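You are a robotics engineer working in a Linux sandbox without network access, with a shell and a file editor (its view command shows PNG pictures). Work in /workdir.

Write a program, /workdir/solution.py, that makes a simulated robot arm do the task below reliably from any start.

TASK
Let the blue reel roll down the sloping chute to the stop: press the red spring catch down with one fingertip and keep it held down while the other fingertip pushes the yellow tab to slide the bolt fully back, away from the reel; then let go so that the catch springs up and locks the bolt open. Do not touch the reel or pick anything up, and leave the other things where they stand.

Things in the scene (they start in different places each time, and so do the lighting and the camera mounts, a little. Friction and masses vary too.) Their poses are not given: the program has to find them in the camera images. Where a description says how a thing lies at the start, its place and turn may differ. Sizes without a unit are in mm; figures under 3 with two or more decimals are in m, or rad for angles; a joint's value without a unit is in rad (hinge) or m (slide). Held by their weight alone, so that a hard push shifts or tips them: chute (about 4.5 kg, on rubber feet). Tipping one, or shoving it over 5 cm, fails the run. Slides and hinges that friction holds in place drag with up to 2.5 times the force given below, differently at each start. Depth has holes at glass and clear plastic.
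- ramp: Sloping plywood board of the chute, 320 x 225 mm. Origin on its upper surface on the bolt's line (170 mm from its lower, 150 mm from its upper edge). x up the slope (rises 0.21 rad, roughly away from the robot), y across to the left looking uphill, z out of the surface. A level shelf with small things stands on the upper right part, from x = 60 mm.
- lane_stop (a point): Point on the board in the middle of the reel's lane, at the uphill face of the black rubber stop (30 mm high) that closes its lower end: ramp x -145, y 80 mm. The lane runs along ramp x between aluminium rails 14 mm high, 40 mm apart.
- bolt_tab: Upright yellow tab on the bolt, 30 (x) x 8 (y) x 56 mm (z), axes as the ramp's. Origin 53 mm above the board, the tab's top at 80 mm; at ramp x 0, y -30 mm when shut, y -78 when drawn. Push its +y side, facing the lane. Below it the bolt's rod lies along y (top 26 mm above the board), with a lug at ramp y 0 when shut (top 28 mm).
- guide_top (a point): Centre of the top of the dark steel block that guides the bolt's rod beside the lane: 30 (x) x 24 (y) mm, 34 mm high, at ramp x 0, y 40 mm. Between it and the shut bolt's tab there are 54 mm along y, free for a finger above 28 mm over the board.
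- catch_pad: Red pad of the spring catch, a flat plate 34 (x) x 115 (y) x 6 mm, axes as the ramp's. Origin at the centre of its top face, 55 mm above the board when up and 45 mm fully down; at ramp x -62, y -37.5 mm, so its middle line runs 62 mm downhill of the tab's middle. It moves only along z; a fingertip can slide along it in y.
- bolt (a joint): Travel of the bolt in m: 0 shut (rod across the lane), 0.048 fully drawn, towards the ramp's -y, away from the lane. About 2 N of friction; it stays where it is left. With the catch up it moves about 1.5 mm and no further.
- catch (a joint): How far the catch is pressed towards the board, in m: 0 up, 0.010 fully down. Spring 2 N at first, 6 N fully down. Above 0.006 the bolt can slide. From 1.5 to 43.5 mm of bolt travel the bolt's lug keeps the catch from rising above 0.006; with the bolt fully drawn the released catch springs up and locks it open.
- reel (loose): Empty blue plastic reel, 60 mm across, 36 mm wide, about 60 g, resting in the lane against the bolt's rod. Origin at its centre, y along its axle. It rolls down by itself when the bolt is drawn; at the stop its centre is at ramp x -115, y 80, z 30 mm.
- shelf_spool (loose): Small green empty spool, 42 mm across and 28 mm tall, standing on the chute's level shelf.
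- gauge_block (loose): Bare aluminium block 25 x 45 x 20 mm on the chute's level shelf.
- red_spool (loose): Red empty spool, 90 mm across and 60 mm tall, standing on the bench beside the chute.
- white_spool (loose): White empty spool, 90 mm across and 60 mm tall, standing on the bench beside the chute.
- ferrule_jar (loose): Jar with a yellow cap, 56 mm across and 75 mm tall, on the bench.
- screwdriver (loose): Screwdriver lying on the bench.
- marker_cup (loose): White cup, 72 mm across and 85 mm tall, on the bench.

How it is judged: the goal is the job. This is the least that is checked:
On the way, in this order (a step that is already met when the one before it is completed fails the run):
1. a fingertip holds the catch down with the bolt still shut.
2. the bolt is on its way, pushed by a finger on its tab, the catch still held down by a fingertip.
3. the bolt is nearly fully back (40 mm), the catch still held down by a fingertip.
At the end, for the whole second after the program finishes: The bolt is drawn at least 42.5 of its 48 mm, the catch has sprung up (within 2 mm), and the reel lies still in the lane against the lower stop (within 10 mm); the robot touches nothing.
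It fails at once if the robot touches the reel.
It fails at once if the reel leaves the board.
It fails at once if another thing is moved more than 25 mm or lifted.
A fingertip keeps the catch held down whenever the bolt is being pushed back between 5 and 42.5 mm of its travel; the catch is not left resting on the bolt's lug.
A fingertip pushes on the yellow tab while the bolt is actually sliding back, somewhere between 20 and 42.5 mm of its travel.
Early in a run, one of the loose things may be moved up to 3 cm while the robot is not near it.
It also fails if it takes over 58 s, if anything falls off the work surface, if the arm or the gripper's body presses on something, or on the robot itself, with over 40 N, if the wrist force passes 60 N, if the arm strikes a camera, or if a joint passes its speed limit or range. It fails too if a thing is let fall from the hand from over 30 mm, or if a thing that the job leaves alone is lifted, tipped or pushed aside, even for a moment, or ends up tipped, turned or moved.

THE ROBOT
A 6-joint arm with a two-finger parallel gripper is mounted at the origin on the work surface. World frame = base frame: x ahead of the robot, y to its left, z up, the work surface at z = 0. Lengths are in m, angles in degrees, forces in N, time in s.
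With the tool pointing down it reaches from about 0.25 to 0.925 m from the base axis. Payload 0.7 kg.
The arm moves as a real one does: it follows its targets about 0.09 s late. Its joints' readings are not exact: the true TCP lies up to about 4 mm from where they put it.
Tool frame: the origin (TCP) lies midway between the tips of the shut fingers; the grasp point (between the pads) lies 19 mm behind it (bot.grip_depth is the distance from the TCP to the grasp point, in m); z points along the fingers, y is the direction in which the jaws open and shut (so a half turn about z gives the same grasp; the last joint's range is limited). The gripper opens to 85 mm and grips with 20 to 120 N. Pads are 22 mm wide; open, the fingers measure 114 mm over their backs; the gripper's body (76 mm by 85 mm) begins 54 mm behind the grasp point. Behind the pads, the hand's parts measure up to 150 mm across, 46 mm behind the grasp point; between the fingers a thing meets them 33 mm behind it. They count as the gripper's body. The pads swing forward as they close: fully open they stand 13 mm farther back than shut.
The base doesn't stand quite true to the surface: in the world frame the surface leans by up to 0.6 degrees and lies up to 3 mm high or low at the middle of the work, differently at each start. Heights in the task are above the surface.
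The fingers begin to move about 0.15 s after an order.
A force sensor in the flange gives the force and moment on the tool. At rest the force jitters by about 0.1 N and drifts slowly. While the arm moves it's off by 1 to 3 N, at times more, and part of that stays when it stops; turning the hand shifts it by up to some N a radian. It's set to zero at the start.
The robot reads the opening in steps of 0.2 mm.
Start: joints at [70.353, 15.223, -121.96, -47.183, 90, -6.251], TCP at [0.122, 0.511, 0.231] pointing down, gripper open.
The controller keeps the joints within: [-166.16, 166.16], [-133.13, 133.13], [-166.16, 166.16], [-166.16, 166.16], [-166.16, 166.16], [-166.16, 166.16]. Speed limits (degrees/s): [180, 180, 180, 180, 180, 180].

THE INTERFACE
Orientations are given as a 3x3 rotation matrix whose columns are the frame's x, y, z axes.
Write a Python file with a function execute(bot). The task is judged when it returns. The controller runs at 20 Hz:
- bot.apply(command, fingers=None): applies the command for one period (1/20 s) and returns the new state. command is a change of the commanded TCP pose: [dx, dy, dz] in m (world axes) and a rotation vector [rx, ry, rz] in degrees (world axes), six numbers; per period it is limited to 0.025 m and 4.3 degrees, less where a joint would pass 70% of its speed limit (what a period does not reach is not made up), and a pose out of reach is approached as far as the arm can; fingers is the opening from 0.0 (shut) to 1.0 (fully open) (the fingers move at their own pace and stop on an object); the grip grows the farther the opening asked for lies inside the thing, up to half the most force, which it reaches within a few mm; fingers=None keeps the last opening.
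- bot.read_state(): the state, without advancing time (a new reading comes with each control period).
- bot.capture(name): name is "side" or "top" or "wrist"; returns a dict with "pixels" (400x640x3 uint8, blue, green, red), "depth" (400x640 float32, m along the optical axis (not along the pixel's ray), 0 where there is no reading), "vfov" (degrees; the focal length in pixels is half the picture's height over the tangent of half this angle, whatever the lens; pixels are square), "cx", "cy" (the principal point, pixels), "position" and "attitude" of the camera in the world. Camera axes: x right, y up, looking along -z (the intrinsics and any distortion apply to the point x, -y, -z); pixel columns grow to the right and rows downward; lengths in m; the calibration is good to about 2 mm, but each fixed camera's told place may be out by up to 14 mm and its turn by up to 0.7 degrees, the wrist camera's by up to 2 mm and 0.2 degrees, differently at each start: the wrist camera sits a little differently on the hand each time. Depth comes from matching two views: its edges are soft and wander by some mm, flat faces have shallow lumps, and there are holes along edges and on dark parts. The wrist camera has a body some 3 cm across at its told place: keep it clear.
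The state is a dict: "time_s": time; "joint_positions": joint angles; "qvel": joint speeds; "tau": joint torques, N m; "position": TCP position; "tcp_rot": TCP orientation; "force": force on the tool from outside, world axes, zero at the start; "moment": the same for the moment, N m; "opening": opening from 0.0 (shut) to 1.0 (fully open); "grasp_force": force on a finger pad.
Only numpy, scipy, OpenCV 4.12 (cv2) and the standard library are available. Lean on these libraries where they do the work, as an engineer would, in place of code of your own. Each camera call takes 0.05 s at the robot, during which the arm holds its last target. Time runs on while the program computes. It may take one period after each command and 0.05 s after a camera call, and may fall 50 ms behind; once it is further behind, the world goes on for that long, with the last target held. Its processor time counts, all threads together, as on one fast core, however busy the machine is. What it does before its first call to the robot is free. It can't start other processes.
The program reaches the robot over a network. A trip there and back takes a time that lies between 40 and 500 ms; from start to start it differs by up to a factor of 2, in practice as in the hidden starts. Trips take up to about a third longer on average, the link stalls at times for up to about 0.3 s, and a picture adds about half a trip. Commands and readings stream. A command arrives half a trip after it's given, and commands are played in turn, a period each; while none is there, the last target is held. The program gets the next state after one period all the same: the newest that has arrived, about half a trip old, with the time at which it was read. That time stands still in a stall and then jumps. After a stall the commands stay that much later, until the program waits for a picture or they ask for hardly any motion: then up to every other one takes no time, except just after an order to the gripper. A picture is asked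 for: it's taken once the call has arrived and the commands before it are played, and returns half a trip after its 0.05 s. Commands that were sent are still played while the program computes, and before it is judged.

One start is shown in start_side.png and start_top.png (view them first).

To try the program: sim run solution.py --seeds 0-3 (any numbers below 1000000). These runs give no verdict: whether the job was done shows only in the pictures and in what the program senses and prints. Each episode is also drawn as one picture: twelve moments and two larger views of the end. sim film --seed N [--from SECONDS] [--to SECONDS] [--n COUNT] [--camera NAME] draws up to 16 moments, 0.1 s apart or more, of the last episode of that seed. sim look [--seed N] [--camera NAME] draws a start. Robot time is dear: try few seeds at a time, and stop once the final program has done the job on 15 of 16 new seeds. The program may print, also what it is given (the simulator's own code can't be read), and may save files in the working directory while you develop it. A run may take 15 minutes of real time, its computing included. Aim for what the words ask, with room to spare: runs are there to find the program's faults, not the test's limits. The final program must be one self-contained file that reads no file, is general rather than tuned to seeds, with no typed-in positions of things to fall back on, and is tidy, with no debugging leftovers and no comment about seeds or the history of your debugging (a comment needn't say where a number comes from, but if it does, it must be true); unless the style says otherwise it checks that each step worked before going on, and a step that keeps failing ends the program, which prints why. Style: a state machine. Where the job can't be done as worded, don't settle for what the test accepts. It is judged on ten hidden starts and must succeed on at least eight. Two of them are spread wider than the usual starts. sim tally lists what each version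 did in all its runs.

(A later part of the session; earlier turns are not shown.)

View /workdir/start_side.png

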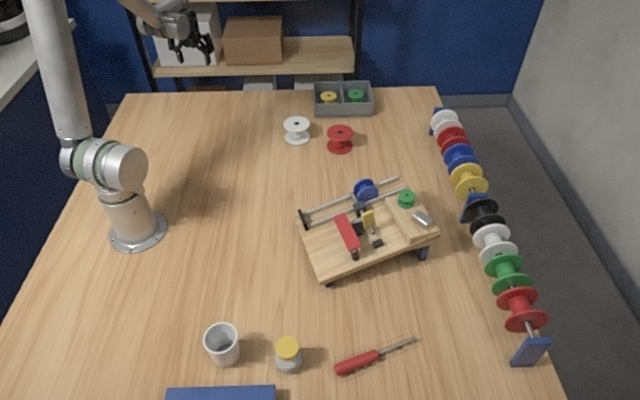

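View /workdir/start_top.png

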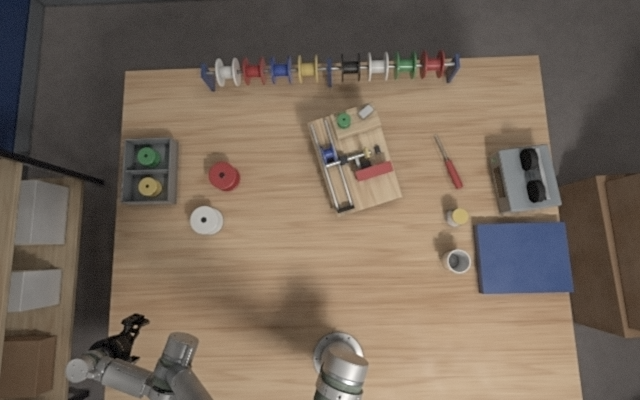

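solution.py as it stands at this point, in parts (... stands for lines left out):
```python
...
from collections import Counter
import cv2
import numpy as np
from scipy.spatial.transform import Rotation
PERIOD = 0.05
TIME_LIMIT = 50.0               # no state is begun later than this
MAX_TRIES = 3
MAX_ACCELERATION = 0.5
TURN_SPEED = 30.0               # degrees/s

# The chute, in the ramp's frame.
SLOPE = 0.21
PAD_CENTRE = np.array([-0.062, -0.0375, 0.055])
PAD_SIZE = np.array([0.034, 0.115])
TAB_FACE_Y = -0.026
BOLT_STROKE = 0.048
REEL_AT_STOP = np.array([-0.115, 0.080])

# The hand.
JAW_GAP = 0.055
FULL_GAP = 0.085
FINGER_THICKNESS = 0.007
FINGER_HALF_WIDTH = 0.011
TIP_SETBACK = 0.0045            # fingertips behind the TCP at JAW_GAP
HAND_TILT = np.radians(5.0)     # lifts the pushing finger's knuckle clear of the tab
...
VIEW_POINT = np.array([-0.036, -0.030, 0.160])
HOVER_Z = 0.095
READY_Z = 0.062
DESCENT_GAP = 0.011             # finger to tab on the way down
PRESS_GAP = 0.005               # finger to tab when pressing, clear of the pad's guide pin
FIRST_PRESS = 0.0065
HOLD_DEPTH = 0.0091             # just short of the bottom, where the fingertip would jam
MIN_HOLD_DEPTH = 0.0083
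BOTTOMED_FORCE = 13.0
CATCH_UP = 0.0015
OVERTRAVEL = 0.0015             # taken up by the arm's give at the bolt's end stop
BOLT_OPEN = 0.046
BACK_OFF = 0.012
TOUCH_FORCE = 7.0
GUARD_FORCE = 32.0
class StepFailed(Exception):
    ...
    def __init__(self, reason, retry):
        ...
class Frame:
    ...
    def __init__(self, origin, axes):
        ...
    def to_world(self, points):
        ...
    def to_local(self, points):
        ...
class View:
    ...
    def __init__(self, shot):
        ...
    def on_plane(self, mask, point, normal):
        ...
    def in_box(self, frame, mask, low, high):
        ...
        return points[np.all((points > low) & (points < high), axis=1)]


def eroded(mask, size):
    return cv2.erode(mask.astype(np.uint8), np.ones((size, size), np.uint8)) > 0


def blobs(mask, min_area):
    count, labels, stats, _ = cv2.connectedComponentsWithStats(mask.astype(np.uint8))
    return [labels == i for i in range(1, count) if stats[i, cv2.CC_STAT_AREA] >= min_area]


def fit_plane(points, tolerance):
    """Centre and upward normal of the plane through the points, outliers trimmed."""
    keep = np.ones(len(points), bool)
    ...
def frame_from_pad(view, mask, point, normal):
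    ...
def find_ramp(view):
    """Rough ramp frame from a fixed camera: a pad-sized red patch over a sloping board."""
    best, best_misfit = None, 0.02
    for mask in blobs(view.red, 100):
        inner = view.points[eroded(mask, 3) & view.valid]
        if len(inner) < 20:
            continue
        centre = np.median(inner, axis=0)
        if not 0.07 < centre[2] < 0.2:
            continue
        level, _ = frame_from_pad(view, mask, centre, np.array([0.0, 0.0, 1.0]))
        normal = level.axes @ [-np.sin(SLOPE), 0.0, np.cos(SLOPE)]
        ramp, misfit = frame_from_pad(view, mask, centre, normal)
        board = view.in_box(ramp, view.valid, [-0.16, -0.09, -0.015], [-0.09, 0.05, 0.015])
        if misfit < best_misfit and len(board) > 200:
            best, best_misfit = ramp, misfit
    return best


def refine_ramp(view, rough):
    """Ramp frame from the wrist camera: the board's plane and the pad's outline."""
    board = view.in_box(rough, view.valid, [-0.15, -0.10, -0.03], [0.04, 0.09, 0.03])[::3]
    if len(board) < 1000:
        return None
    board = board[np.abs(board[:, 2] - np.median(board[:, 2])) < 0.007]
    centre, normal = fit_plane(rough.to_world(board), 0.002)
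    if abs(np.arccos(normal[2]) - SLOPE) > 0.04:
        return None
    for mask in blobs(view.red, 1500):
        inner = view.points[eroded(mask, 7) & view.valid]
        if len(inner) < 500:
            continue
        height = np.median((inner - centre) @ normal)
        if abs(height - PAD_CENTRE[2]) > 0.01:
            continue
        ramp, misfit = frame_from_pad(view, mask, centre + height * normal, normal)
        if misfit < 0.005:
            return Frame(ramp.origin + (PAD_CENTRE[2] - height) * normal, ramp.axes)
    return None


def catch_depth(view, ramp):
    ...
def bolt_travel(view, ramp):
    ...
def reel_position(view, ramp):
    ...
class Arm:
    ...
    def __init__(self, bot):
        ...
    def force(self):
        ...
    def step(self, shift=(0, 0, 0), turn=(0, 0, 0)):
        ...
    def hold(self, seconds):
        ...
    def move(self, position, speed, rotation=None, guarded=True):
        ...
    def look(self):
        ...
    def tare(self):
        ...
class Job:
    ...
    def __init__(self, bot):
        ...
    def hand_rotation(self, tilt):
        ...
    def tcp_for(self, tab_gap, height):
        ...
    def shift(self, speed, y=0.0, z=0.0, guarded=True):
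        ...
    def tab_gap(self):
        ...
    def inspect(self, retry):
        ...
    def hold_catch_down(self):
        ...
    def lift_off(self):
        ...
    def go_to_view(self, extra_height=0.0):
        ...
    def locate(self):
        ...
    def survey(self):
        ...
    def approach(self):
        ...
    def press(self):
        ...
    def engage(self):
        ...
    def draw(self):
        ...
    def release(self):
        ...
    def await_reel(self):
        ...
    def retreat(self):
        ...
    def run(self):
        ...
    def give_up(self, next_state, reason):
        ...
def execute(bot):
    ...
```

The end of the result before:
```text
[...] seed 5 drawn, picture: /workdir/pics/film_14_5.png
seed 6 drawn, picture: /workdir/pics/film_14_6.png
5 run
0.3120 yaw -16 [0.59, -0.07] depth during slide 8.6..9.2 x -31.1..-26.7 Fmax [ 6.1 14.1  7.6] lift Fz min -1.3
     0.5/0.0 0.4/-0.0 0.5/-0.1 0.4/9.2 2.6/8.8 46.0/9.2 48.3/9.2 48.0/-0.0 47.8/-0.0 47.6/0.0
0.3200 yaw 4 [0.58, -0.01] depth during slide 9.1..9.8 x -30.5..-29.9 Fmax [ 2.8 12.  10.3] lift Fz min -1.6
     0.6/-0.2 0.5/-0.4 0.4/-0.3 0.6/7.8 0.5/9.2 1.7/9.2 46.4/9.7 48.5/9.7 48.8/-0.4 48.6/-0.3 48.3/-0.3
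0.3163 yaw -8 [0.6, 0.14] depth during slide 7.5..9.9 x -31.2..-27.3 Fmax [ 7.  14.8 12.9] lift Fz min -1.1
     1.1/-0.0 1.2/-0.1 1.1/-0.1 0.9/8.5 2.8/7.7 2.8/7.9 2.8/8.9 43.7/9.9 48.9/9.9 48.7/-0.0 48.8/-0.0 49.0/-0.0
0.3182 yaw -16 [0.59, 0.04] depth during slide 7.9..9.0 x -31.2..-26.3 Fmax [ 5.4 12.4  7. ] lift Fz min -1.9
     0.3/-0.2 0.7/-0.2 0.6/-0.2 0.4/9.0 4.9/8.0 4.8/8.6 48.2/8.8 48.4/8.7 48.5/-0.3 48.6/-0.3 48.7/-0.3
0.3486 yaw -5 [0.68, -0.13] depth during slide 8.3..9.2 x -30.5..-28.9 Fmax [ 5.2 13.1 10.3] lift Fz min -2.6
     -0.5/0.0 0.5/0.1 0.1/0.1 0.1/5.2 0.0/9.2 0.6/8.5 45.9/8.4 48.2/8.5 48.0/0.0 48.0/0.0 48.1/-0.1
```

```bash
cd /workdir; cat > edit.py <<'E'
s=open('solution.py').read()
def rep(a,b):
    global s
    assert s.count(a)==1,a
    s=s.replace(a,b)
rep('''def blobs(mask, min_area):
    count, labels, stats, _ = cv2.connectedComponentsWithStats(mask.astype(np.uint8))
''','''def raised_red_patches(view, min_area):
    """Masks of the red patches well above the bench, cut free of red things lying behind them."""
    raised = view.red & view.valid & (view.points[..., 2] > PAD_MIN_HEIGHT)
    mask = cv2.dilate(raised.astype(np.uint8), np.ones((7, 7), np.uint8)) & view.red
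    count, labels, stats, _ = cv2.connectedComponentsWithStats(mask)
''')
rep('blobs(view.red, 100)','raised_red_patches(view, 100)')
rep('blobs(view.red, 1500)','raised_red_patches(view, 1500)')
rep('''        if not 0.07 < centre[2] < 0.2:
            continue
''','')
rep('TAB_FACE_Y = -0.026\n','TAB_FACE_Y = -0.026\n')
rep('REEL_AT_STOP = np.array([-0.115, 0.080])\n','REEL_AT_STOP = np.array([-0.115, 0.080])\nPAD_MIN_HEIGHT = 0.075          # above the bench\n')
open('solution.py','w').write(s)
E
python3 edit.py; cat > off3.py <<'E'
import pickle,glob
from solution import *
np.set_printoptions(precision=1,suppress=True,linewidth=170)
for f in sorted(glob.glob('data/r_*')):
    d=pickle.load(open(f,'rb'));r=Frame(*d['ramp']);o=[]
    for g in ([1,1,1],[.5,.5,.5],[1.4,1.4,1.4],[.85,.95,1.1],[1.15,1,.88],[1,1.08,1],[1,.94,1]):
        def V(i):
            s=dict(d['shots'][i][2]);s['pixels']=np.clip(s['pixels']*np.array(g),0,255).astype('u1');return View(s)
        c=find_ramp(V(0))
        if c is None:o.append('NOTOP');continue
        q=refine_ramp(V(1),c)
        if q is None:o.append('NOFINE');continue
        v=V(-4);e=V(-1)
        t,k,re=bolt_travel(v,q),catch_depth(v,q),reel_position(e,q)
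        o.append('NONE' if t is None or k is None or re is None else '%.1f/%.1f/%.1f/%.0f'%(np.linalg.norm(q.origin-r.origin)*1e3,t*1e3,k*1e3,np.linalg.norm(re-REEL_AT_STOP)*1e3))
    print(f[7:13],r.to_local(c.origin)*1e3,*o)
E
python3 off3.py; cat solution.py
```

```text
0.3120 [-4.5 -2.9 -6.6] 0.0/48.3/9.2/3 0.7/52.9/9.2/1 0.1/48.1/9.2/3 NONE 0.5/48.9/9.2/3 0.0/48.3/9.2/3 NOFINE
0.3123 [ 1.8 16.2 -8.7] 0.0/48.6/9.3/2 1.1/48.8/9.3/2 0.4/49.0/9.3/2 0.5/49.1/9.3/2 0.7/48.7/9.3/1 0.4/48.8/9.2/2 NOFINE
"""Release the reel: hold the catch down with one finger, draw the bolt with the other.

The jaws are set along the slope, as far apart as the catch and the bolt's tab, so
that one sideways stroke of the hand slides one fingertip along the pressed catch
while the other pushes the tab. Lengths are in m, forces in N.
"""
from collections import Counter

import cv2
import numpy as np
from scipy.spatial.transform import Rotation

PERIOD = 0.05
TIME_LIMIT = 50.0               # no state is begun later than this
MAX_TRIES = 3
MAX_ACCELERATION = 0.5
TURN_SPEED = 30.0               # degrees/s

# The chute, in the ramp's frame.
SLOPE = 0.21
PAD_CENTRE = np.array([-0.062, -0.0375, 0.055])
PAD_SIZE = np.array([0.034, 0.115])
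TAB_FACE_Y = -0.026
BOLT_STROKE = 0.048
REEL_AT_STOP = np.array([-0.115, 0.080])
PAD_MIN_HEIGHT = 0.075          # above the bench

# The hand.
JAW_GAP = 0.055
FULL_GAP = 0.085
FINGER_THICKNESS = 0.007
FINGER_HALF_WIDTH = 0.011
TIP_SETBACK = 0.0045            # fingertips behind the TCP at JAW_GAP
HAND_TILT = np.radians(5.0)     # lifts the pushing finger's knuckle clear of the tab

# The job. Heights are above the board.
VIEW_POINT = np.array([-0.036, -0.030, 0.160])
HOVER_Z = 0.095
READY_Z = 0.062
DESCENT_GAP = 0.011             # finger to tab on the way down
PRESS_GAP = 0.005               # finger to tab when pressing, clear of the pad's guide pin
FIRST_PRESS = 0.0065
HOLD_DEPTH = 0.0091             # just short of the bottom, where the fingertip would jam
MIN_HOLD_DEPTH = 0.0083
BOTTOMED_FORCE = 13.0
CATCH_UP = 0.0015
OVERTRAVEL = 0.0015             # taken up by the arm's give at the bolt's end stop
BOLT_OPEN = 0.046
BACK_OFF = 0.012
TOUCH_FORCE = 7.0
GUARD_FORCE = 32.0


class StepFailed(Exception):
    """A step did not work; `retry` names the state from which to try again."""

    def __init__(self, reason, retry):
        super().__init__(reason)
        self.retry = retry


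# ---------------------------------------------------------------- perception

class Frame:
    """A rigid frame in the world."""

    def __init__(self, origin, axes):
        self.origin, self.axes = origin, axes

    def to_world(self, points):
        return self.origin + np.asarray(points) @ self.axes.T

    def to_local(self, points):
        return (points - self.origin) @ self.axes


class View:
    """A picture as world points with colour masks."""

    def __init__(self, shot):
        depth = shot["depth"]
        rows, cols = depth.shape
        focal = rows / 2 / np.tan(np.radians(shot["vfov"] / 2))
        u, v = np.meshgrid(np.arange(cols), np.arange(rows))
        rays = np.dstack([(u - shot["cx"]) / focal, (shot["cy"] - v) / focal, -np.ones(u.shape)])
        self.eye = np.asarray(shot["position"])
        self.rays = rays @ np.asarray(shot["attitude"]).T
        self.points = self.eye + self.rays * depth[..., None]
        self.valid = depth > 0
        hue, sat, val = cv2.split(cv2.cvtColor(cv2.blur(shot["pixels"], (3, 3)), cv2.COLOR_BGR2HSV))
        self.red = ((hue < 7) | (hue > 168)) & (sat > 60) & (val > 40)
        self.yellow = (hue > 15) & (hue < 42) & (sat > 45) & (val > 60)
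        self.blue = (hue > 100) & (hue < 130) & (sat > 60) & (val > 30)

    def on_plane(self, mask, point, normal):
        """Where the rays of the masked pixels meet a plane."""
        rays = self.rays[mask]
        return self.eye + rays * (((point - self.eye) @ normal) / (rays @ normal))[:, None]

    def in_box(self, frame, mask, low, high):
        """The masked points inside a box of the frame, in that frame's coordinates."""
        points = frame.to_local(self.points[mask & self.valid])
        return points[np.all((points > low) & (points < high), axis=1)]


def eroded(mask, size):
    return cv2.erode(mask.astype(np.uint8), np.ones((size, size), np.uint8)) > 0


def raised_red_patches(view, min_area):
    """Masks of the red patches well above the bench, cut free of red things lying behind them."""
    raised = view.red & view.valid & (view.points[..., 2] > PAD_MIN_HEIGHT)
    mask = cv2.dilate(raised.astype(np.uint8), np.ones((7, 7), np.uint8)) & view.red
    count, labels, stats, _ = cv2.connectedComponentsWithStats(mask)
    return [labels == i for i in range(1, count) if stats[i, cv2.CC_STAT_AREA] >= min_area]


def fit_plane(points, tolerance):
    """Centre and upward normal of the plane through the points, outliers trimmed."""
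    keep = np.ones(len(points), bool)
    for _ in range(5):
        centre = points[keep].mean(axis=0)
        normal = np.linalg.eigh(np.cov(points[keep].T))[1][:, 0]
        distance = np.abs((points - centre) @ normal)
        keep = distance < max(tolerance, np.median(distance))
    return centre, normal * np.sign(normal[2])


def frame_from_pad(view, mask, point, normal):
    """The ramp's frame if `mask` were the pad lying in the given plane, and the size misfit."""
    across = np.cross(normal, [1.0, 0.0, 0.0])
    across /= np.linalg.norm(across)
    plane = Frame(point, np.column_stack([np.cross(across, normal), across, normal]))
    outline = plane.to_local(view.on_plane(mask, point, normal))[:, :2].astype(np.float32)
    centre, size, angle = cv2.minAreaRect(outline)
    if size[0] > size[1]:
        size, angle = size[::-1], angle + 90
    angle = (angle + 90) % 180 - 90     # uphill points away from the robot
    axes = plane.axes @ Rotation.from_euler("z", angle, degrees=True).as_matrix()
    origin = plane.to_world([*centre, 0.0]) - axes @ PAD_CENTRE
    return Frame(origin, axes), np.abs(size - PAD_SIZE).max()


def find_ramp(view):
    """Rough ramp frame from a fixed camera: a pad-sized red patch over a sloping board."""
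    best, best_misfit = None, 0.02
    for mask in raised_red_patches(view, 100):
        inner = view.points[eroded(mask, 3) & view.valid]
        if len(inner) < 20:
            continue
        centre = np.median(inner, axis=0)
        level, _ = frame_from_pad(view, mask, centre, np.array([0.0, 0.0, 1.0]))
        normal = level.axes @ [-np.sin(SLOPE), 0.0, np.cos(SLOPE)]
        ramp, misfit = frame_from_pad(view, mask, centre, normal)
        board = view.in_box(ramp, view.valid, [-0.16, -0.09, -0.015], [-0.09, 0.05, 0.015])
        if misfit < best_misfit and len(board) > 200:
            best, best_misfit = ramp, misfit
    return best


def refine_ramp(view, rough):
    """Ramp frame from the wrist camera: the board's plane and the pad's outline."""
    board = view.in_box(rough, view.valid, [-0.15, -0.10, -0.03], [0.04, 0.09, 0.03])[::3]
    if len(board) < 1000:
        return None
    board = board[np.abs(board[:, 2] - np.median(board[:, 2])) < 0.007]
    centre, normal = fit_plane(rough.to_world(board), 0.002)
    if abs(np.arccos(normal[2]) - SLOPE) > 0.04:
        return None
    for mask in raised_red_patches(view, 1500):
        inner = view.points[eroded(mask, 7) & view.valid]
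        if len(inner) < 500:
            continue
        height = np.median((inner - centre) @ normal)
        if abs(height - PAD_CENTRE[2]) > 0.01:
            continue
        ramp, misfit = frame_from_pad(view, mask, centre + height * normal, normal)
        if misfit < 0.005:
            return Frame(ramp.origin + (PAD_CENTRE[2] - height) * normal, ramp.axes)
    return None


def catch_depth(view, ramp):
    """How far the catch is pressed, or None if it is not seen.

    The pad is measured against the board in the same picture, which cancels
    errors in the camera's pose.
    """
    pad = view.in_box(ramp, eroded(view.red, 9), [-0.082, -0.10, 0.035], [-0.042, 0.025, 0.065])
    board = view.in_box(ramp, view.valid, [-0.13, -0.10, -0.007], [0.04, 0.05, 0.007])[::3]
    if len(pad) < 100 or len(board) < 500:
        return None
    centre, normal = fit_plane(board, 0.002)
    return PAD_CENTRE[2] - np.median((pad - centre) @ normal)


def bolt_travel(view, ramp):
    """How far the bolt is drawn, from the face of its tab, or None if it is not seen."""
    face = view.in_box(ramp, eroded(view.yellow, 3), [-0.02, -0.09, 0.04], [0.02, -0.015, 0.072])
    return TAB_FACE_Y - np.median(face[:, 1]) if len(face) > 40 else None


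def reel_position(view, ramp):
    """The reel's centre along and across the board, or None if it is not in the lane."""
    reel = view.in_box(ramp, eroded(view.blue, 3), [-0.17, 0.05, 0.01], [0.15, 0.11, 0.07])
    if len(reel) < 100:
        return None
    return np.percentile(reel[:, :2], [2, 98], axis=0).mean(axis=0)


# -------------------------------------------------------------------- motion

class Arm:
    """Straight-line moves of the commanded TCP pose, watched by the force sensor."""

    def __init__(self, bot):
        self.bot = bot
        self.state = bot.read_state()
        self.position = np.array(self.state["position"])
        self.rotation = Rotation.from_matrix(self.state["tcp_rot"])
        self.opening = None
        self.force_zero = np.zeros(3)

    @property
    def force(self):
        return self.state["force"] - self.force_zero

    def step(self, shift=(0, 0, 0), turn=(0, 0, 0)):
        self.state = self.bot.apply(np.r_[shift, turn], self.opening)
        self.position = self.position + shift
        self.rotation = Rotation.from_rotvec(turn, degrees=True) * self.rotation

    def hold(self, seconds):
        for _ in range(round(seconds / PERIOD)):
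            self.step()

    def move(self, position, speed, rotation=None, guarded=True):
        """Move smoothly at the given mean speed."""
        shift, turn = position - self.position, np.zeros(3)
        if rotation is not None:
            turn = (rotation * self.rotation.inv()).as_rotvec(degrees=True)
        length = np.linalg.norm(shift)
        duration = max(length / speed, np.pi * np.sqrt(length / (2 * MAX_ACCELERATION)),
                       np.linalg.norm(turn) / TURN_SPEED, 0.25)
        phase = np.linspace(0, np.pi, int(np.ceil(duration / PERIOD)) + 1)
        for share in np.diff(-np.cos(phase) / 2):
            self.step(shift * share, turn * share)
            load = np.linalg.norm(self.force)
            if guarded and load > GUARD_FORCE:
                raise StepFailed(f"the hand met {load:.0f} N", "retreat")

    def look(self):
        """A wrist picture with the arm at rest; it also brings the delayed readings up to date."""
        for _ in range(3):
            self.hold(0.35)
            shot = self.bot.capture("wrist")
            self.step()
            if np.abs(self.state["qvel"]).max() < 1.0:
                break
        return View(shot)

    def tare(self):
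        self.force_zero = np.array(self.state["force"])


# ------------------------------------------------------------- state machine

class Job:
    """Each state does one step, checks it and returns the name of the next state."""

    def __init__(self, bot):
        self.bot = bot
        self.arm = Arm(bot)
        self.failures = Counter()
        self.ramp = None
        self.travel = 0.0

    def hand_rotation(self, tilt):
        """Fingers into the board, jaws along the slope, wrist camera on the lane's side."""
        square = Rotation.from_matrix([[0, 1, 0], [1, 0, 0], [0, 0, -1]])
        return Rotation.from_matrix(self.ramp.axes) * Rotation.from_euler("y", -tilt) * square

    def tcp_for(self, tab_gap, height):
        """TCP position with one fingertip over the pad's middle line, the other by the tab."""
        y = TAB_FACE_Y - self.travel + FINGER_HALF_WIDTH + tab_gap
        tip = self.hand_rotation(HAND_TILT).apply([0, -(JAW_GAP + FINGER_THICKNESS) / 2, -TIP_SETBACK])
        return self.ramp.to_world([PAD_CENTRE[0], y, height]) - tip

    def shift(self, speed, y=0.0, z=0.0, guarded=True):
        """Move the hand along the ramp's axes."""
        self.arm.move(self.arm.position + self.ramp.axes @ [0.0, y, z], speed, guarded=guarded)

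    def tab_gap(self):
        """Room between the pushing finger and the tab."""
        finger_y = self.ramp.to_local(self.arm.state["position"])[1]
        return finger_y - FINGER_HALF_WIDTH - (TAB_FACE_Y - self.travel)

    def inspect(self, retry):
        """Look at the latch: note the bolt's travel and return the catch's depth."""
        for _ in range(2):
            view = self.arm.look()
            travel, depth = bolt_travel(view, self.ramp), catch_depth(view, self.ramp)
            if travel is not None and depth is not None:
                self.travel = travel
                return depth
        raise StepFailed("the tab or the catch is not seen", retry)

    def hold_catch_down(self):
        """Adjust the hand's height until the catch is well down but not jammed on its bottom."""
        for _ in range(4):
            depth = self.inspect("retreat")
            pressure = self.arm.force @ self.ramp.axes[:, 2]
            if depth > HOLD_DEPTH + 0.0004 and pressure > BOTTOMED_FORCE:
                self.shift(0.008, z=0.001, guarded=False)
            elif depth >= MIN_HOLD_DEPTH:
                return
            elif depth > CATCH_UP:
                self.shift(0.008, z=depth - HOLD_DEPTH)
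            else:
                break
        raise StepFailed(f"the catch is {depth * 1e3:.1f} mm down under {pressure:.0f} N", "retreat")

    def lift_off(self):
        """Take the load off the tab, then let the catch rise and lift the fingers clear."""
        self.shift(0.02, y=BACK_OFF, z=0.002, guarded=False)
        self.shift(0.025, z=0.016, guarded=False)
        self.shift(0.07, z=0.04, guarded=False)

    def go_to_view(self, extra_height=0.0):
        self.arm.opening = 1.0
        self.arm.move(self.ramp.to_world(VIEW_POINT + [0, 0, extra_height]), 0.18, self.hand_rotation(0.0))

    def locate(self):
        """Find the chute roughly with a fixed camera."""
        for camera in ("top", "side"):
            self.ramp = find_ramp(View(self.bot.capture(camera)))
            if self.ramp is not None:
                return "survey"
        raise StepFailed("the fixed cameras do not show the chute", "locate")

    def survey(self):
        """Measure the chute with the wrist camera, from higher up after a failure."""
        self.go_to_view(0.025 * self.failures["survey"])
        view = self.arm.look()
        ramp = refine_ramp(view, self.ramp)
        if ramp is None:
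            raise StepFailed("the wrist camera does not show the board and the catch", "survey")
        travel = bolt_travel(view, ramp)
        if travel is None:
            raise StepFailed("the bolt's tab is not seen", "survey")
        self.ramp, self.travel = ramp, travel
        return "approach"

    def approach(self):
        """Set the jaws and bring the fingertips just above the catch and beside the tab."""
        self.arm.opening = JAW_GAP / FULL_GAP
        self.arm.move(self.tcp_for(DESCENT_GAP, HOVER_Z), 0.06, self.hand_rotation(HAND_TILT))
        self.inspect("survey")
        gap = self.arm.state["opening"] * FULL_GAP
        if abs(gap - JAW_GAP) > 0.003:
            raise StepFailed(f"the jaws stand {gap * 1e3:.0f} mm apart", "approach")
        self.arm.tare()
        self.arm.move(self.tcp_for(DESCENT_GAP, READY_Z + 0.006), 0.035)
        self.arm.move(self.tcp_for(PRESS_GAP, READY_Z), 0.02)
        self.inspect("retreat")
        if np.linalg.norm(self.arm.force) > TOUCH_FORCE:
            raise StepFailed("a finger touches something above the catch", "retreat")
        return "press"

    def press(self):
        """Press the catch down."""
        self.shift(0.012, z=PAD_CENTRE[2] - FIRST_PRESS - READY_Z)
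        self.hold_catch_down()
        return "engage"

    def engage(self):
        """Slide up to the tab, and see that the catch stays down under the sideways load."""
        self.shift(0.012, y=-self.tab_gap() - 0.004)
        self.hold_catch_down()
        return "draw"

    def draw(self):
        """Push the bolt to its end stop."""
        self.shift(0.014, y=-self.tab_gap() - (BOLT_STROKE - self.travel) + 0.003)
        for _ in range(3):
            self.hold_catch_down()
            before = self.travel
            self.shift(0.008, y=-max(BOLT_STROKE - before, 0.0) - OVERTRAVEL)
            self.inspect("retreat")
            if self.travel >= BOLT_OPEN:
                return "release"
            if self.travel < before + 0.0005:
                break
        raise StepFailed(f"the bolt stops at {self.travel * 1e3:.1f} mm", "retreat")

    def release(self):
        """Let go, and see that the catch has locked the bolt open."""
        self.lift_off()
        self.go_to_view()
        depth = self.inspect("survey")
        if self.travel < BOLT_OPEN - 0.001 or depth > CATCH_UP:
            raise StepFailed(f"not locked open: bolt at {self.travel * 1e3:.1f} mm, "
                             f"catch {depth * 1e3:.1f} mm down", "survey")
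        print(f"bolt drawn {self.travel * 1e3:.1f} mm, catch {depth * 1e3:.1f} mm down")
        return "await_reel"

    def await_reel(self):
        """See that the reel lies still against the stop."""
        first, second = (reel_position(self.arm.look(), self.ramp) for _ in range(2))
        if first is None or second is None:
            raise StepFailed("the reel is not seen in the lane", "await_reel")
        offset = np.linalg.norm(second - REEL_AT_STOP)
        if offset > 0.007 or np.linalg.norm(second - first) > 0.002:
            raise StepFailed(f"the reel is not at rest at the stop ({offset * 1e3:.0f} mm off)", "await_reel")
        print(f"reel at rest {offset * 1e3:.1f} mm from its place at the stop")
        return "done"

    def retreat(self):
        """Get clear of the latch and start over."""
        self.lift_off()
        return "survey"

    def run(self):
        state = "locate"
        while state != "done":
            if self.arm.state["time_s"] > TIME_LIMIT:
                return self.give_up(state, "out of time")
            try:
                state = getattr(self, state)()
            except StepFailed as failure:
                print(f"{state}: {failure}")
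                self.failures[state] += 1
                if self.failures[state] >= MAX_TRIES:
                    return self.give_up(failure.retry, f"{state} failed {MAX_TRIES} times")
                state = failure.retry
        print("done")

    def give_up(self, next_state, reason):
        if next_state in ("press", "engage", "draw", "release", "retreat"):
            self.lift_off()
        print(f"giving up: {reason}")


def execute(bot):
    Job(bot).run()
Traceback (most recent call last):
  File "/workdir/off3.py", line 16, in <module>
    print(f[7:13],r.to_local(c.origin)*1e3,*o)
                             ^^^^^^^^
AttributeError: 'NoneType' object has no attribute 'origin'
```

```bash
cd /workdir; cat > off4.py <<'E'
import pickle,glob
from solution import *
np.set_printoptions(precision=2,suppress=True,linewidth=170)
I=[]
for f in sorted(glob.glob('data/r_*')):
    d=pickle.load(open(f,'rb'));r=Frame(*d['ramp']);print(f)
    for i in (0,1,-4):
        s=d['shots'][i][2];v=View(s);L=r.to_local(v.points);px=cv2.blur(s['pixels'],(3,3));hsv=cv2.cvtColor(px,cv2.COLOR_BGR2HSV).astype(int)
        hsv[...,0]=(hsv[...,0]+90)%180-90
        if i==0: L=find_ramp(v).to_local(v.points)
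        def box(lo,hi): return v.valid&np.all((L>lo)&(L<hi),-1)
        ty=-.026 if i>=0 else -.074
        B=dict(board=box([-.16,-.09,-.01],[-.1,.04,.01]),pad=box([-.074,-.08,.04],[-.05,-.0,.06])&v.red,tab=box([-.013,ty-.003,.04],[-.004,ty+.003,.072]))
        print('  ',i,*['%s h%s s%s v%d n%d'%(k,np.percentile(hsv[m][:,0],[2,50,98]).astype(int),np.percentile(hsv[m][:,1],[5,50]).astype(int),np.median(hsv[m][:,2]),m.sum()) for k,m in B.items() if m.sum() and (i or k!='tab')])
    p=d['shots'][-4][2]['pixels'][200:350,170:420];m=View(d['shots'][-4][2]);mm=np.dstack([m.valid*60,m.yellow*255,m.red*255]).astype('u1')[200:350,170:420]
    I.append(np.vstack([p,mm]))
cv2.imwrite('a.png',np.hstack(I))
E
python3 off4.py
```

View /workdir/a.png

```text
data/r_0.3120.pkl
   0 board h[17 18 19] s[61 63] v196 n708 pad h[1 1 3] s[108 123] v179 n165
   1 board h[16 17 18] s[49 53] v188 n6715 pad h[0 0 1] s[ 98 107] v154 n2246 tab h[18 19 19] s[81 89] v103 n104
   -4 board h[16 17 18] s[47 53] v199 n20319 pad h[-1  0  3] s[ 94 111] v126 n5918 tab h[16 17 19] s[77 93] v96 n552
data/r_0.3123.pkl
   0 board h[17 19 20] s[62 69] v182 n693 pad h[1 1 3] s[115 129] v175 n163
   1 board h[17 17 19] s[56 62] v179 n6476 pad h[0 0 1] s[125 128] v173 n2146 tab h[24 24 25] s[85 89] v159 n127
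   -4 board h[16 17 19] s[55 62] v178 n20696 pad h[0 0 0] s[127 134] v165 n6157 tab h[24 25 25] s[80 97] v149 n554
data/r_0.3163.pkl
   0 board h[15 17 17] s[58 63] v164 n717 pad h[0 1 3] s[111 127] v147 n172
   1 board h[15 15 16] s[57 62] v170 n6972 pad h[0 0 0] s[128 132] v159 n2339 tab h[20 20 21] s[88 97] v153 n100
   -4 board h[14 15 17] s[55 62] v176 n20836 pad h[0 0 0] s[126 136] v160 n5953 tab h[20 21 21] s[104 107] v151 n545
data/r_0.3182.pkl
   0 board h[16 17 18] s[63 67] v156 n709 pad h[0 1 4] s[111 130] v125 n180
   1 board h[16 17 18] s[56 60] v173 n5998 pad h[0 0 0] s[117 124] v146 n1976 tab h[21 21 22] s[91 94] v173 n91
   -4 board h[15 17 18] s[55 61] v176 n20198 pad h[-1  0  0] s[110 129] v146 n5838 tab h[21 21 22] s[ 97 101] v173 n533
data/r_0.3200.pkl
   0 board h[15 17 18] s[64 68] v151 n702 pad h[0 1 3] s[104 123] v147 n188
   1 board h[15 16 17] s[59 64] v156 n6209 pad h[0 0 0] s[131 133] v149 n2086 tab h[19 20 20] s[89 97] v163 n94
   -4 board h[15 16 17] s[58 63] v167 n20572 pad h[-1  0  0] s[123 134] v163 n6128 tab h[14 16 19] s[ 87 108] v90 n575
data/r_0.3296.pkl
   0 board h[16 17 18] s[60 64] v187 n732 pad h[0 1 3] s[112 128] v173 n186
   1 board h[15 16 17] s[54 59] v171 n6346 pad h[0 0 0] s[131 134] v160 n2103 tab h[23 23 23] s[79 93] v151 n99
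   -4 board h[15 16 17] s[53 59] v170 n20977 pad h[-1  0  0] s[130 138] v156 n6021 tab h[23 23 24] s[96 99] v147 n590
data/r_0.3486.pkl
   0 board h[14 15 17] s[63 67] v155 n714 pad h[1 2 3] s[105 119] v148 n168
   1 board h[14 14 15] s[52 58] v185 n6479 pad h[0 0 0] s[119 123] v181 n2137 tab h[17 19 21] s[58 76] v127 n96
   -4 board h[13 14 15] s[48 55] v200 n20717 pad h[-1  0  0] s[111 129] v126 n6124 tab h[17 18 20] s[103 111] v100 n597
```

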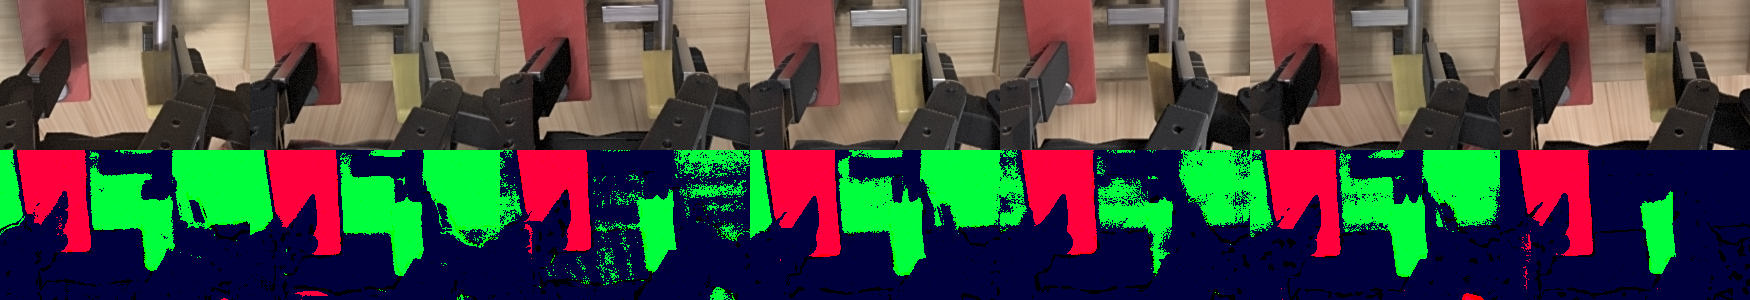

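```bash
cd /workdir; sed -i 's/(hue > 15) & (hue < 42) & (sat > 45) & (val > 60)/(hue > 7) \& (hue < 45) \& (sat > 45) \& (val > 45)/' solution.py; grep -n "self.yellow =" solution.py; sed -i 's/,\[1,.94,1\]/,[1,.97,1]/; s/r.to_local(c.origin)\*1e3,//' off3.py; python3 off3.py; sim run solution.py --seeds 100-107
```

```text
92:        self.yellow = (hue > 7) & (hue < 45) & (sat > 45) & (val > 45)
0.3120 0.0/48.2/9.2/3 0.7/48.1/9.2/1 0.1/48.1/9.2/3 0.1/48.0/9.2/1 0.5/48.9/9.2/3 0.0/48.2/9.2/3 0.7/47.6/9.2/3
0.3123 0.0/48.6/9.3/2 1.1/48.7/9.3/2 0.4/49.0/9.3/2 0.5/48.7/9.3/2 0.7/48.7/9.3/1 0.4/48.8/9.2/2 NOFINE
0.3163 0.0/48.8/9.9/3 0.6/48.9/9.9/4 0.4/48.8/9.9/3 0.2/48.7/9.9/3 0.2/48.8/9.9/4 0.4/48.9/9.9/3 0.6/48.3/9.9/3
0.3182 0.0/48.3/8.7/1 0.3/48.3/8.7/3 0.0/48.3/8.7/1 0.9/48.4/8.7/1 0.3/48.2/8.7/3 0.5/48.6/8.7/1 0.5/48.6/8.7/0
0.3200 0.0/48.5/9.7/3 0.7/48.8/9.7/6 0.5/48.2/9.7/1 1.4/47.9/9.7/2 0.2/48.8/9.7/1 0.5/48.8/9.7/3 NOFINE
0.3296 0.0/48.6/9.7/1 0.8/48.8/9.7/3 0.1/48.6/9.7/1 0.6/48.5/9.7/1 0.2/48.6/9.7/3 0.6/48.8/9.7/1 0.7/48.0/9.7/0
0.3486 0.0/48.1/8.5/3 1.2/48.5/8.5/4 0.2/48.2/8.5/3 NOFINE 0.3/48.5/8.5/5 0.2/48.3/8.5/3 0.6/48.5/8.5/3
seed 100: ran (24.93 s)
  peaks (forces smoothed over 0.04 s; joint_speed as a share of its limit): {'wrist_N': 13.41, 'joint_speed': 0.27}
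  printed:
    bolt drawn 49.2 mm, catch -0.1 mm down
    reel at rest 1.1 mm from its place at the stop
    done
seed 101: ran (29.15 s)
  peaks (forces smoothed over 0.04 s; joint_speed as a share of its limit): {'wrist_N': 11.27, 'joint_speed': 0.24}
  printed:
    bolt drawn 49.6 mm, catch 0.1 mm down
    reel at rest 0.9 mm from its place at the stop
    done
seed 102: ran (25.35 s, 0.06 s of it while the program computed)
  peaks (forces smoothed over 0.04 s; joint_speed as a share of its limit): {'wrist_N': 12.88, 'joint_speed': 0.21}
  printed:
    bolt drawn 49.1 mm, catch -0.1 mm down
    reel at rest 2.6 mm from its place at the stop
    done
seed 103: ran (27.27 s)
  peaks (forces smoothed over 0.04 s; joint_speed as a share of its limit): {'wrist_N': 14.5, 'joint_speed': 0.28}
  printed:
    bolt drawn 48.5 mm, catch -0.1 mm down
    reel at rest 2.0 mm from its place at the stop
    done
seed 104: ran (27.94 s)
  peaks (forces smoothed over 0.04 s; joint_speed as a share of its limit): {'wrist_N': 11.76, 'joint_speed': 0.23}
  printed:
    bolt drawn 49.2 mm, catch 0.3 mm down
    reel at rest 1.3 mm from its place at the stop
    done
seed 105: ran (27.84 s)
  peaks (forces smoothed over 0.04 s; joint_speed as a share of its limit): {'wrist_N': 19.68, 'joint_speed': 0.21}
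  printed:
    bolt drawn 48.5 mm, catch 0.2 mm down
    reel at rest 1.9 mm from its place at the stop
    done
seed 106: ran (27.98 s)
  peaks (forces smoothed over 0.04 s; joint_speed as a share of its limit): {'wrist_N': 11.95, 'joint_speed': 0.23}
  printed:
    bolt drawn 48.2 mm, catch -0.2 mm down
    reel at rest 2.2 mm from its place at the stop
    done
seed 107: ran (27.76 s)
  peaks (forces smoothed over 0.04 s; joint_speed as a share of its limit): {'wrist_N': 13.77, 'joint_speed': 0.28}
  printed:
    bolt drawn 48.4 mm, catch 0.5 mm down
    reel at rest 2.8 mm from its place at the stop
    done
seed 100 drawn, picture: /workdir/pics/film_22_100.png
seed 101 drawn, picture: /workdir/pics/film_22_101.png
seed 102 drawn, picture: /workdir/pics/film_22_102.png
seed 103 drawn, picture: /workdir/pics/film_22_103.png
seed 104 drawn, picture: /workdir/pics/film_22_104.png
seed 105 drawn, picture: /workdir/pics/film_22_105.png
seed 106 drawn, picture: /workdir/pics/film_22_106.png
seed 107 drawn, picture: /workdir/pics/film_22_107.png
8 run
```

```bash
cd /workdir; cat > off5.py <<'E'
import pickle,glob
from solution import *
import solution
np.set_printoptions(precision=1,suppress=True,linewidth=170)
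orig=solution.frame_from_pad
for f in sorted(glob.glob('data/r_*')):
    d=pickle.load(open(f,'rb'));r=Frame(*d['ramp']);s=d['shots'][1][2];v=View(s);L=r.to_local(v.points)
    hsv=cv2.cvtColor(cv2.blur(s['pixels'],(3,3)),cv2.COLOR_BGR2HSV).astype(int)
    m=v.valid&(v.points[...,2]<.015)&(abs(L[...,0]+.06)<.1)&(L[...,1]<-.1)&(L[...,1]>-.25)
    o=[]
    for g in ([1,1,1],[1,.985,1],[1,.97,1],[.85,.95,1.1]):
        mis=[]
        def spy(*a):
            q=orig(*a);mis.append(round(q[1]*1e3,1).item());return q
        solution.frame_from_pad=spy
        t=dict(s);t['pixels']=np.clip(s['pixels']*np.array(g),0,255).astype('u1');refine_ramp(View(t),r);o.append(mis)
    print(f,'bench h',np.percentile(hsv[m][:,0],[2,50]),'s',np.percentile(hsv[m][:,1],[50,98]),o)
E
python3 off5.py; sim film --seed 105 --from 10 --to 25 --n 12 --camera wrist
```

```text
data/r_0.3120.pkl bench h [13. 13.] s [73. 80.] [[2.1], [3.4], [3.8], [0.9]]
data/r_0.3123.pkl bench h [13. 15.] s [73. 81.] [[3.4], [4.4], [8.2], [2.2]]
data/r_0.3163.pkl bench h [14. 15.] s [70. 79.] [[2.5], [2.9], [4.1], [2.2]]
data/r_0.3182.pkl bench h [13. 15.] s [77. 90.] [[2.5], [2.9], [3.4], [3.5]]
data/r_0.3200.pkl bench h [13. 15.] s [74. 88.] [[3.3], [4.4], [5.1], [4.7]]
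data/r_0.3296.pkl bench h [12. 13.] s [76. 84.] [[2.7], [4.0], [4.7], [2.9]]
data/r_0.3486.pkl bench h [12. 13.] s [71. 80.] [[4.1], [4.5], [5.0], [6.1]]
picture: /workdir/pics/part_0_105.png
```

```bash
cd /workdir; python3 - <<'E'
s=open('solution.py').read()
s=s.replace("PAD_SIZE = np.array([0.034, 0.115])\n","PAD_SIZE = np.array([0.034, 0.115])\nOUTLINE_SPREAD = 0.003          # blur and side faces make the pad look this much larger\n")
s=s.replace("np.abs(size - PAD_SIZE).max()","np.abs(size - PAD_SIZE - OUTLINE_SPREAD).max()")
s=s.replace("if misfit < 0.005:","if misfit < 0.007:")
open('solution.py','w').write(s)
E
python3 off5.py; python3 off3.py | grep -c NO; sim run solution.py --seeds 200-207 | grep -v drawn,
```

View /workdir/pics/part_0_105.png

```text
data/r_0.3120.pkl bench h [13. 13.] s [73. 80.] [[2.5], [2.0], [0.8], [3.9]]
data/r_0.3123.pkl bench h [13. 15.] s [73. 81.] [[1.8], [1.4], [5.2], [2.8]]
data/r_0.3163.pkl bench h [14. 15.] s [70. 79.] [[1.6], [1.4], [1.1], [3.1]]
data/r_0.3182.pkl bench h [13. 15.] s [77. 90.] [[1.2], [0.3], [0.4], [3.1]]
data/r_0.3200.pkl bench h [13. 15.] s [74. 88.] [[1.5], [1.4], [2.1], [2.3]]
data/r_0.3296.pkl bench h [12. 13.] s [76. 84.] [[1.6], [1.0], [1.7], [3.6]]
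data/r_0.3486.pkl bench h [12. 13.] s [71. 80.] [[3.3], [1.5], [2.0], [3.4]]
0
seed 200: ran (29.2 s, 0.06 s of it while the program computed)
  peaks (forces smoothed over 0.04 s; joint_speed as a share of its limit): {'wrist_N': 15.31, 'joint_speed': 0.26}
  printed:
    bolt drawn 49.3 mm, catch 0.1 mm down
    reel at rest 2.5 mm from its place at the stop
    done
seed 201: ran (29.03 s)
  peaks (forces smoothed over 0.04 s; joint_speed as a share of its limit): {'wrist_N': 10.29, 'joint_speed': 0.24}
  printed:
    bolt drawn 49.1 mm, catch -0.2 mm down
    await_reel: the reel is not at rest at the stop (9 mm off)
    await_reel: the reel is not at rest at the stop (9 mm off)
    await_reel: the reel is not at rest at the stop (9 mm off)
    giving up: await_reel failed 3 times
seed 202: ran (27.71 s)
  peaks (forces smoothed over 0.04 s; joint_speed as a share of its limit): {'wrist_N': 14.02, 'joint_speed': 0.27}
  printed:
    bolt drawn 49.0 mm, catch -0.0 mm down
    reel at rest 1.7 mm from its place at the stop
    done
seed 203: ran (24.45 s)
  peaks (forces smoothed over 0.04 s; joint_speed as a share of its limit): {'wrist_N': 15.38, 'joint_speed': 0.21}
  printed:
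    bolt drawn 49.4 mm, catch -0.0 mm down
    reel at rest 1.4 mm from its place at the stop
    done
seed 204: ran (26.07 s)
  peaks (forces smoothed over 0.04 s; joint_speed as a share of its limit): {'wrist_N': 22.82, 'joint_speed': 0.21}
  printed:
    bolt drawn 49.0 mm, catch -0.4 mm down
    reel at rest 2.2 mm from its place at the stop
    done
seed 205: ran (26.95 s)
  peaks (forces smoothed over 0.04 s; joint_speed as a share of its limit): {'wrist_N': 12.61, 'joint_speed': 0.23}
  printed:
    bolt drawn 49.3 mm, catch -0.1 mm down
    reel at rest 3.8 mm from its place at the stop
    done
seed 206: ran (28.57 s)
  peaks (forces smoothed over 0.04 s; joint_speed as a share of its limit): {'wrist_N': 14.94, 'joint_speed': 0.24}
  printed:
    bolt drawn 48.8 mm, catch -0.2 mm down
    reel at rest 2.8 mm from its place at the stop
    done
seed 207: ran (26.78 s)
  peaks (forces smoothed over 0.04 s; joint_speed as a share of its limit): {'wrist_N': 12.23, 'joint_speed': 0.24}
  printed:
    bolt drawn 48.1 mm, catch 0.3 mm down
    reel at rest 2.9 mm from its place at the stop
    done
8 run
```

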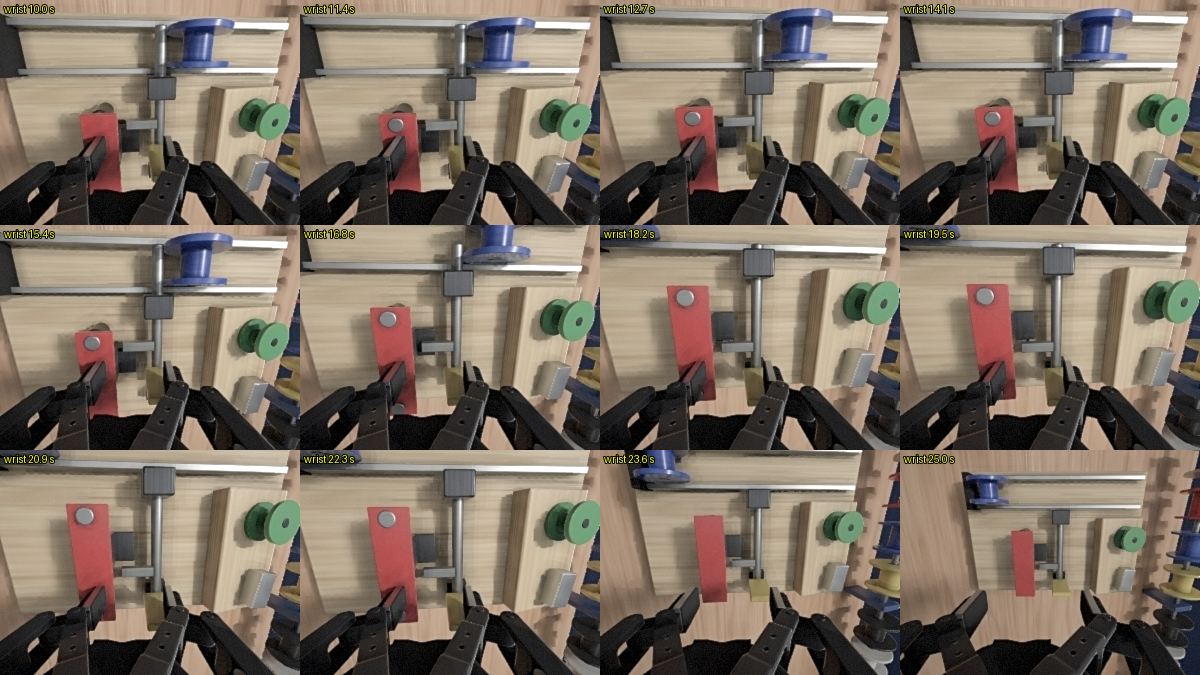

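View /workdir/pics/film_31_201.png

```bash
cd /workdir; ls pics/*201*; cp $(ls pics/film*_201.png) a.png
```

View /workdir/a.png

```text
The path /workdir/pics/film_31_201.png does not exist. Please provide a valid path.
```

```text
pics/film_30_201.png
```

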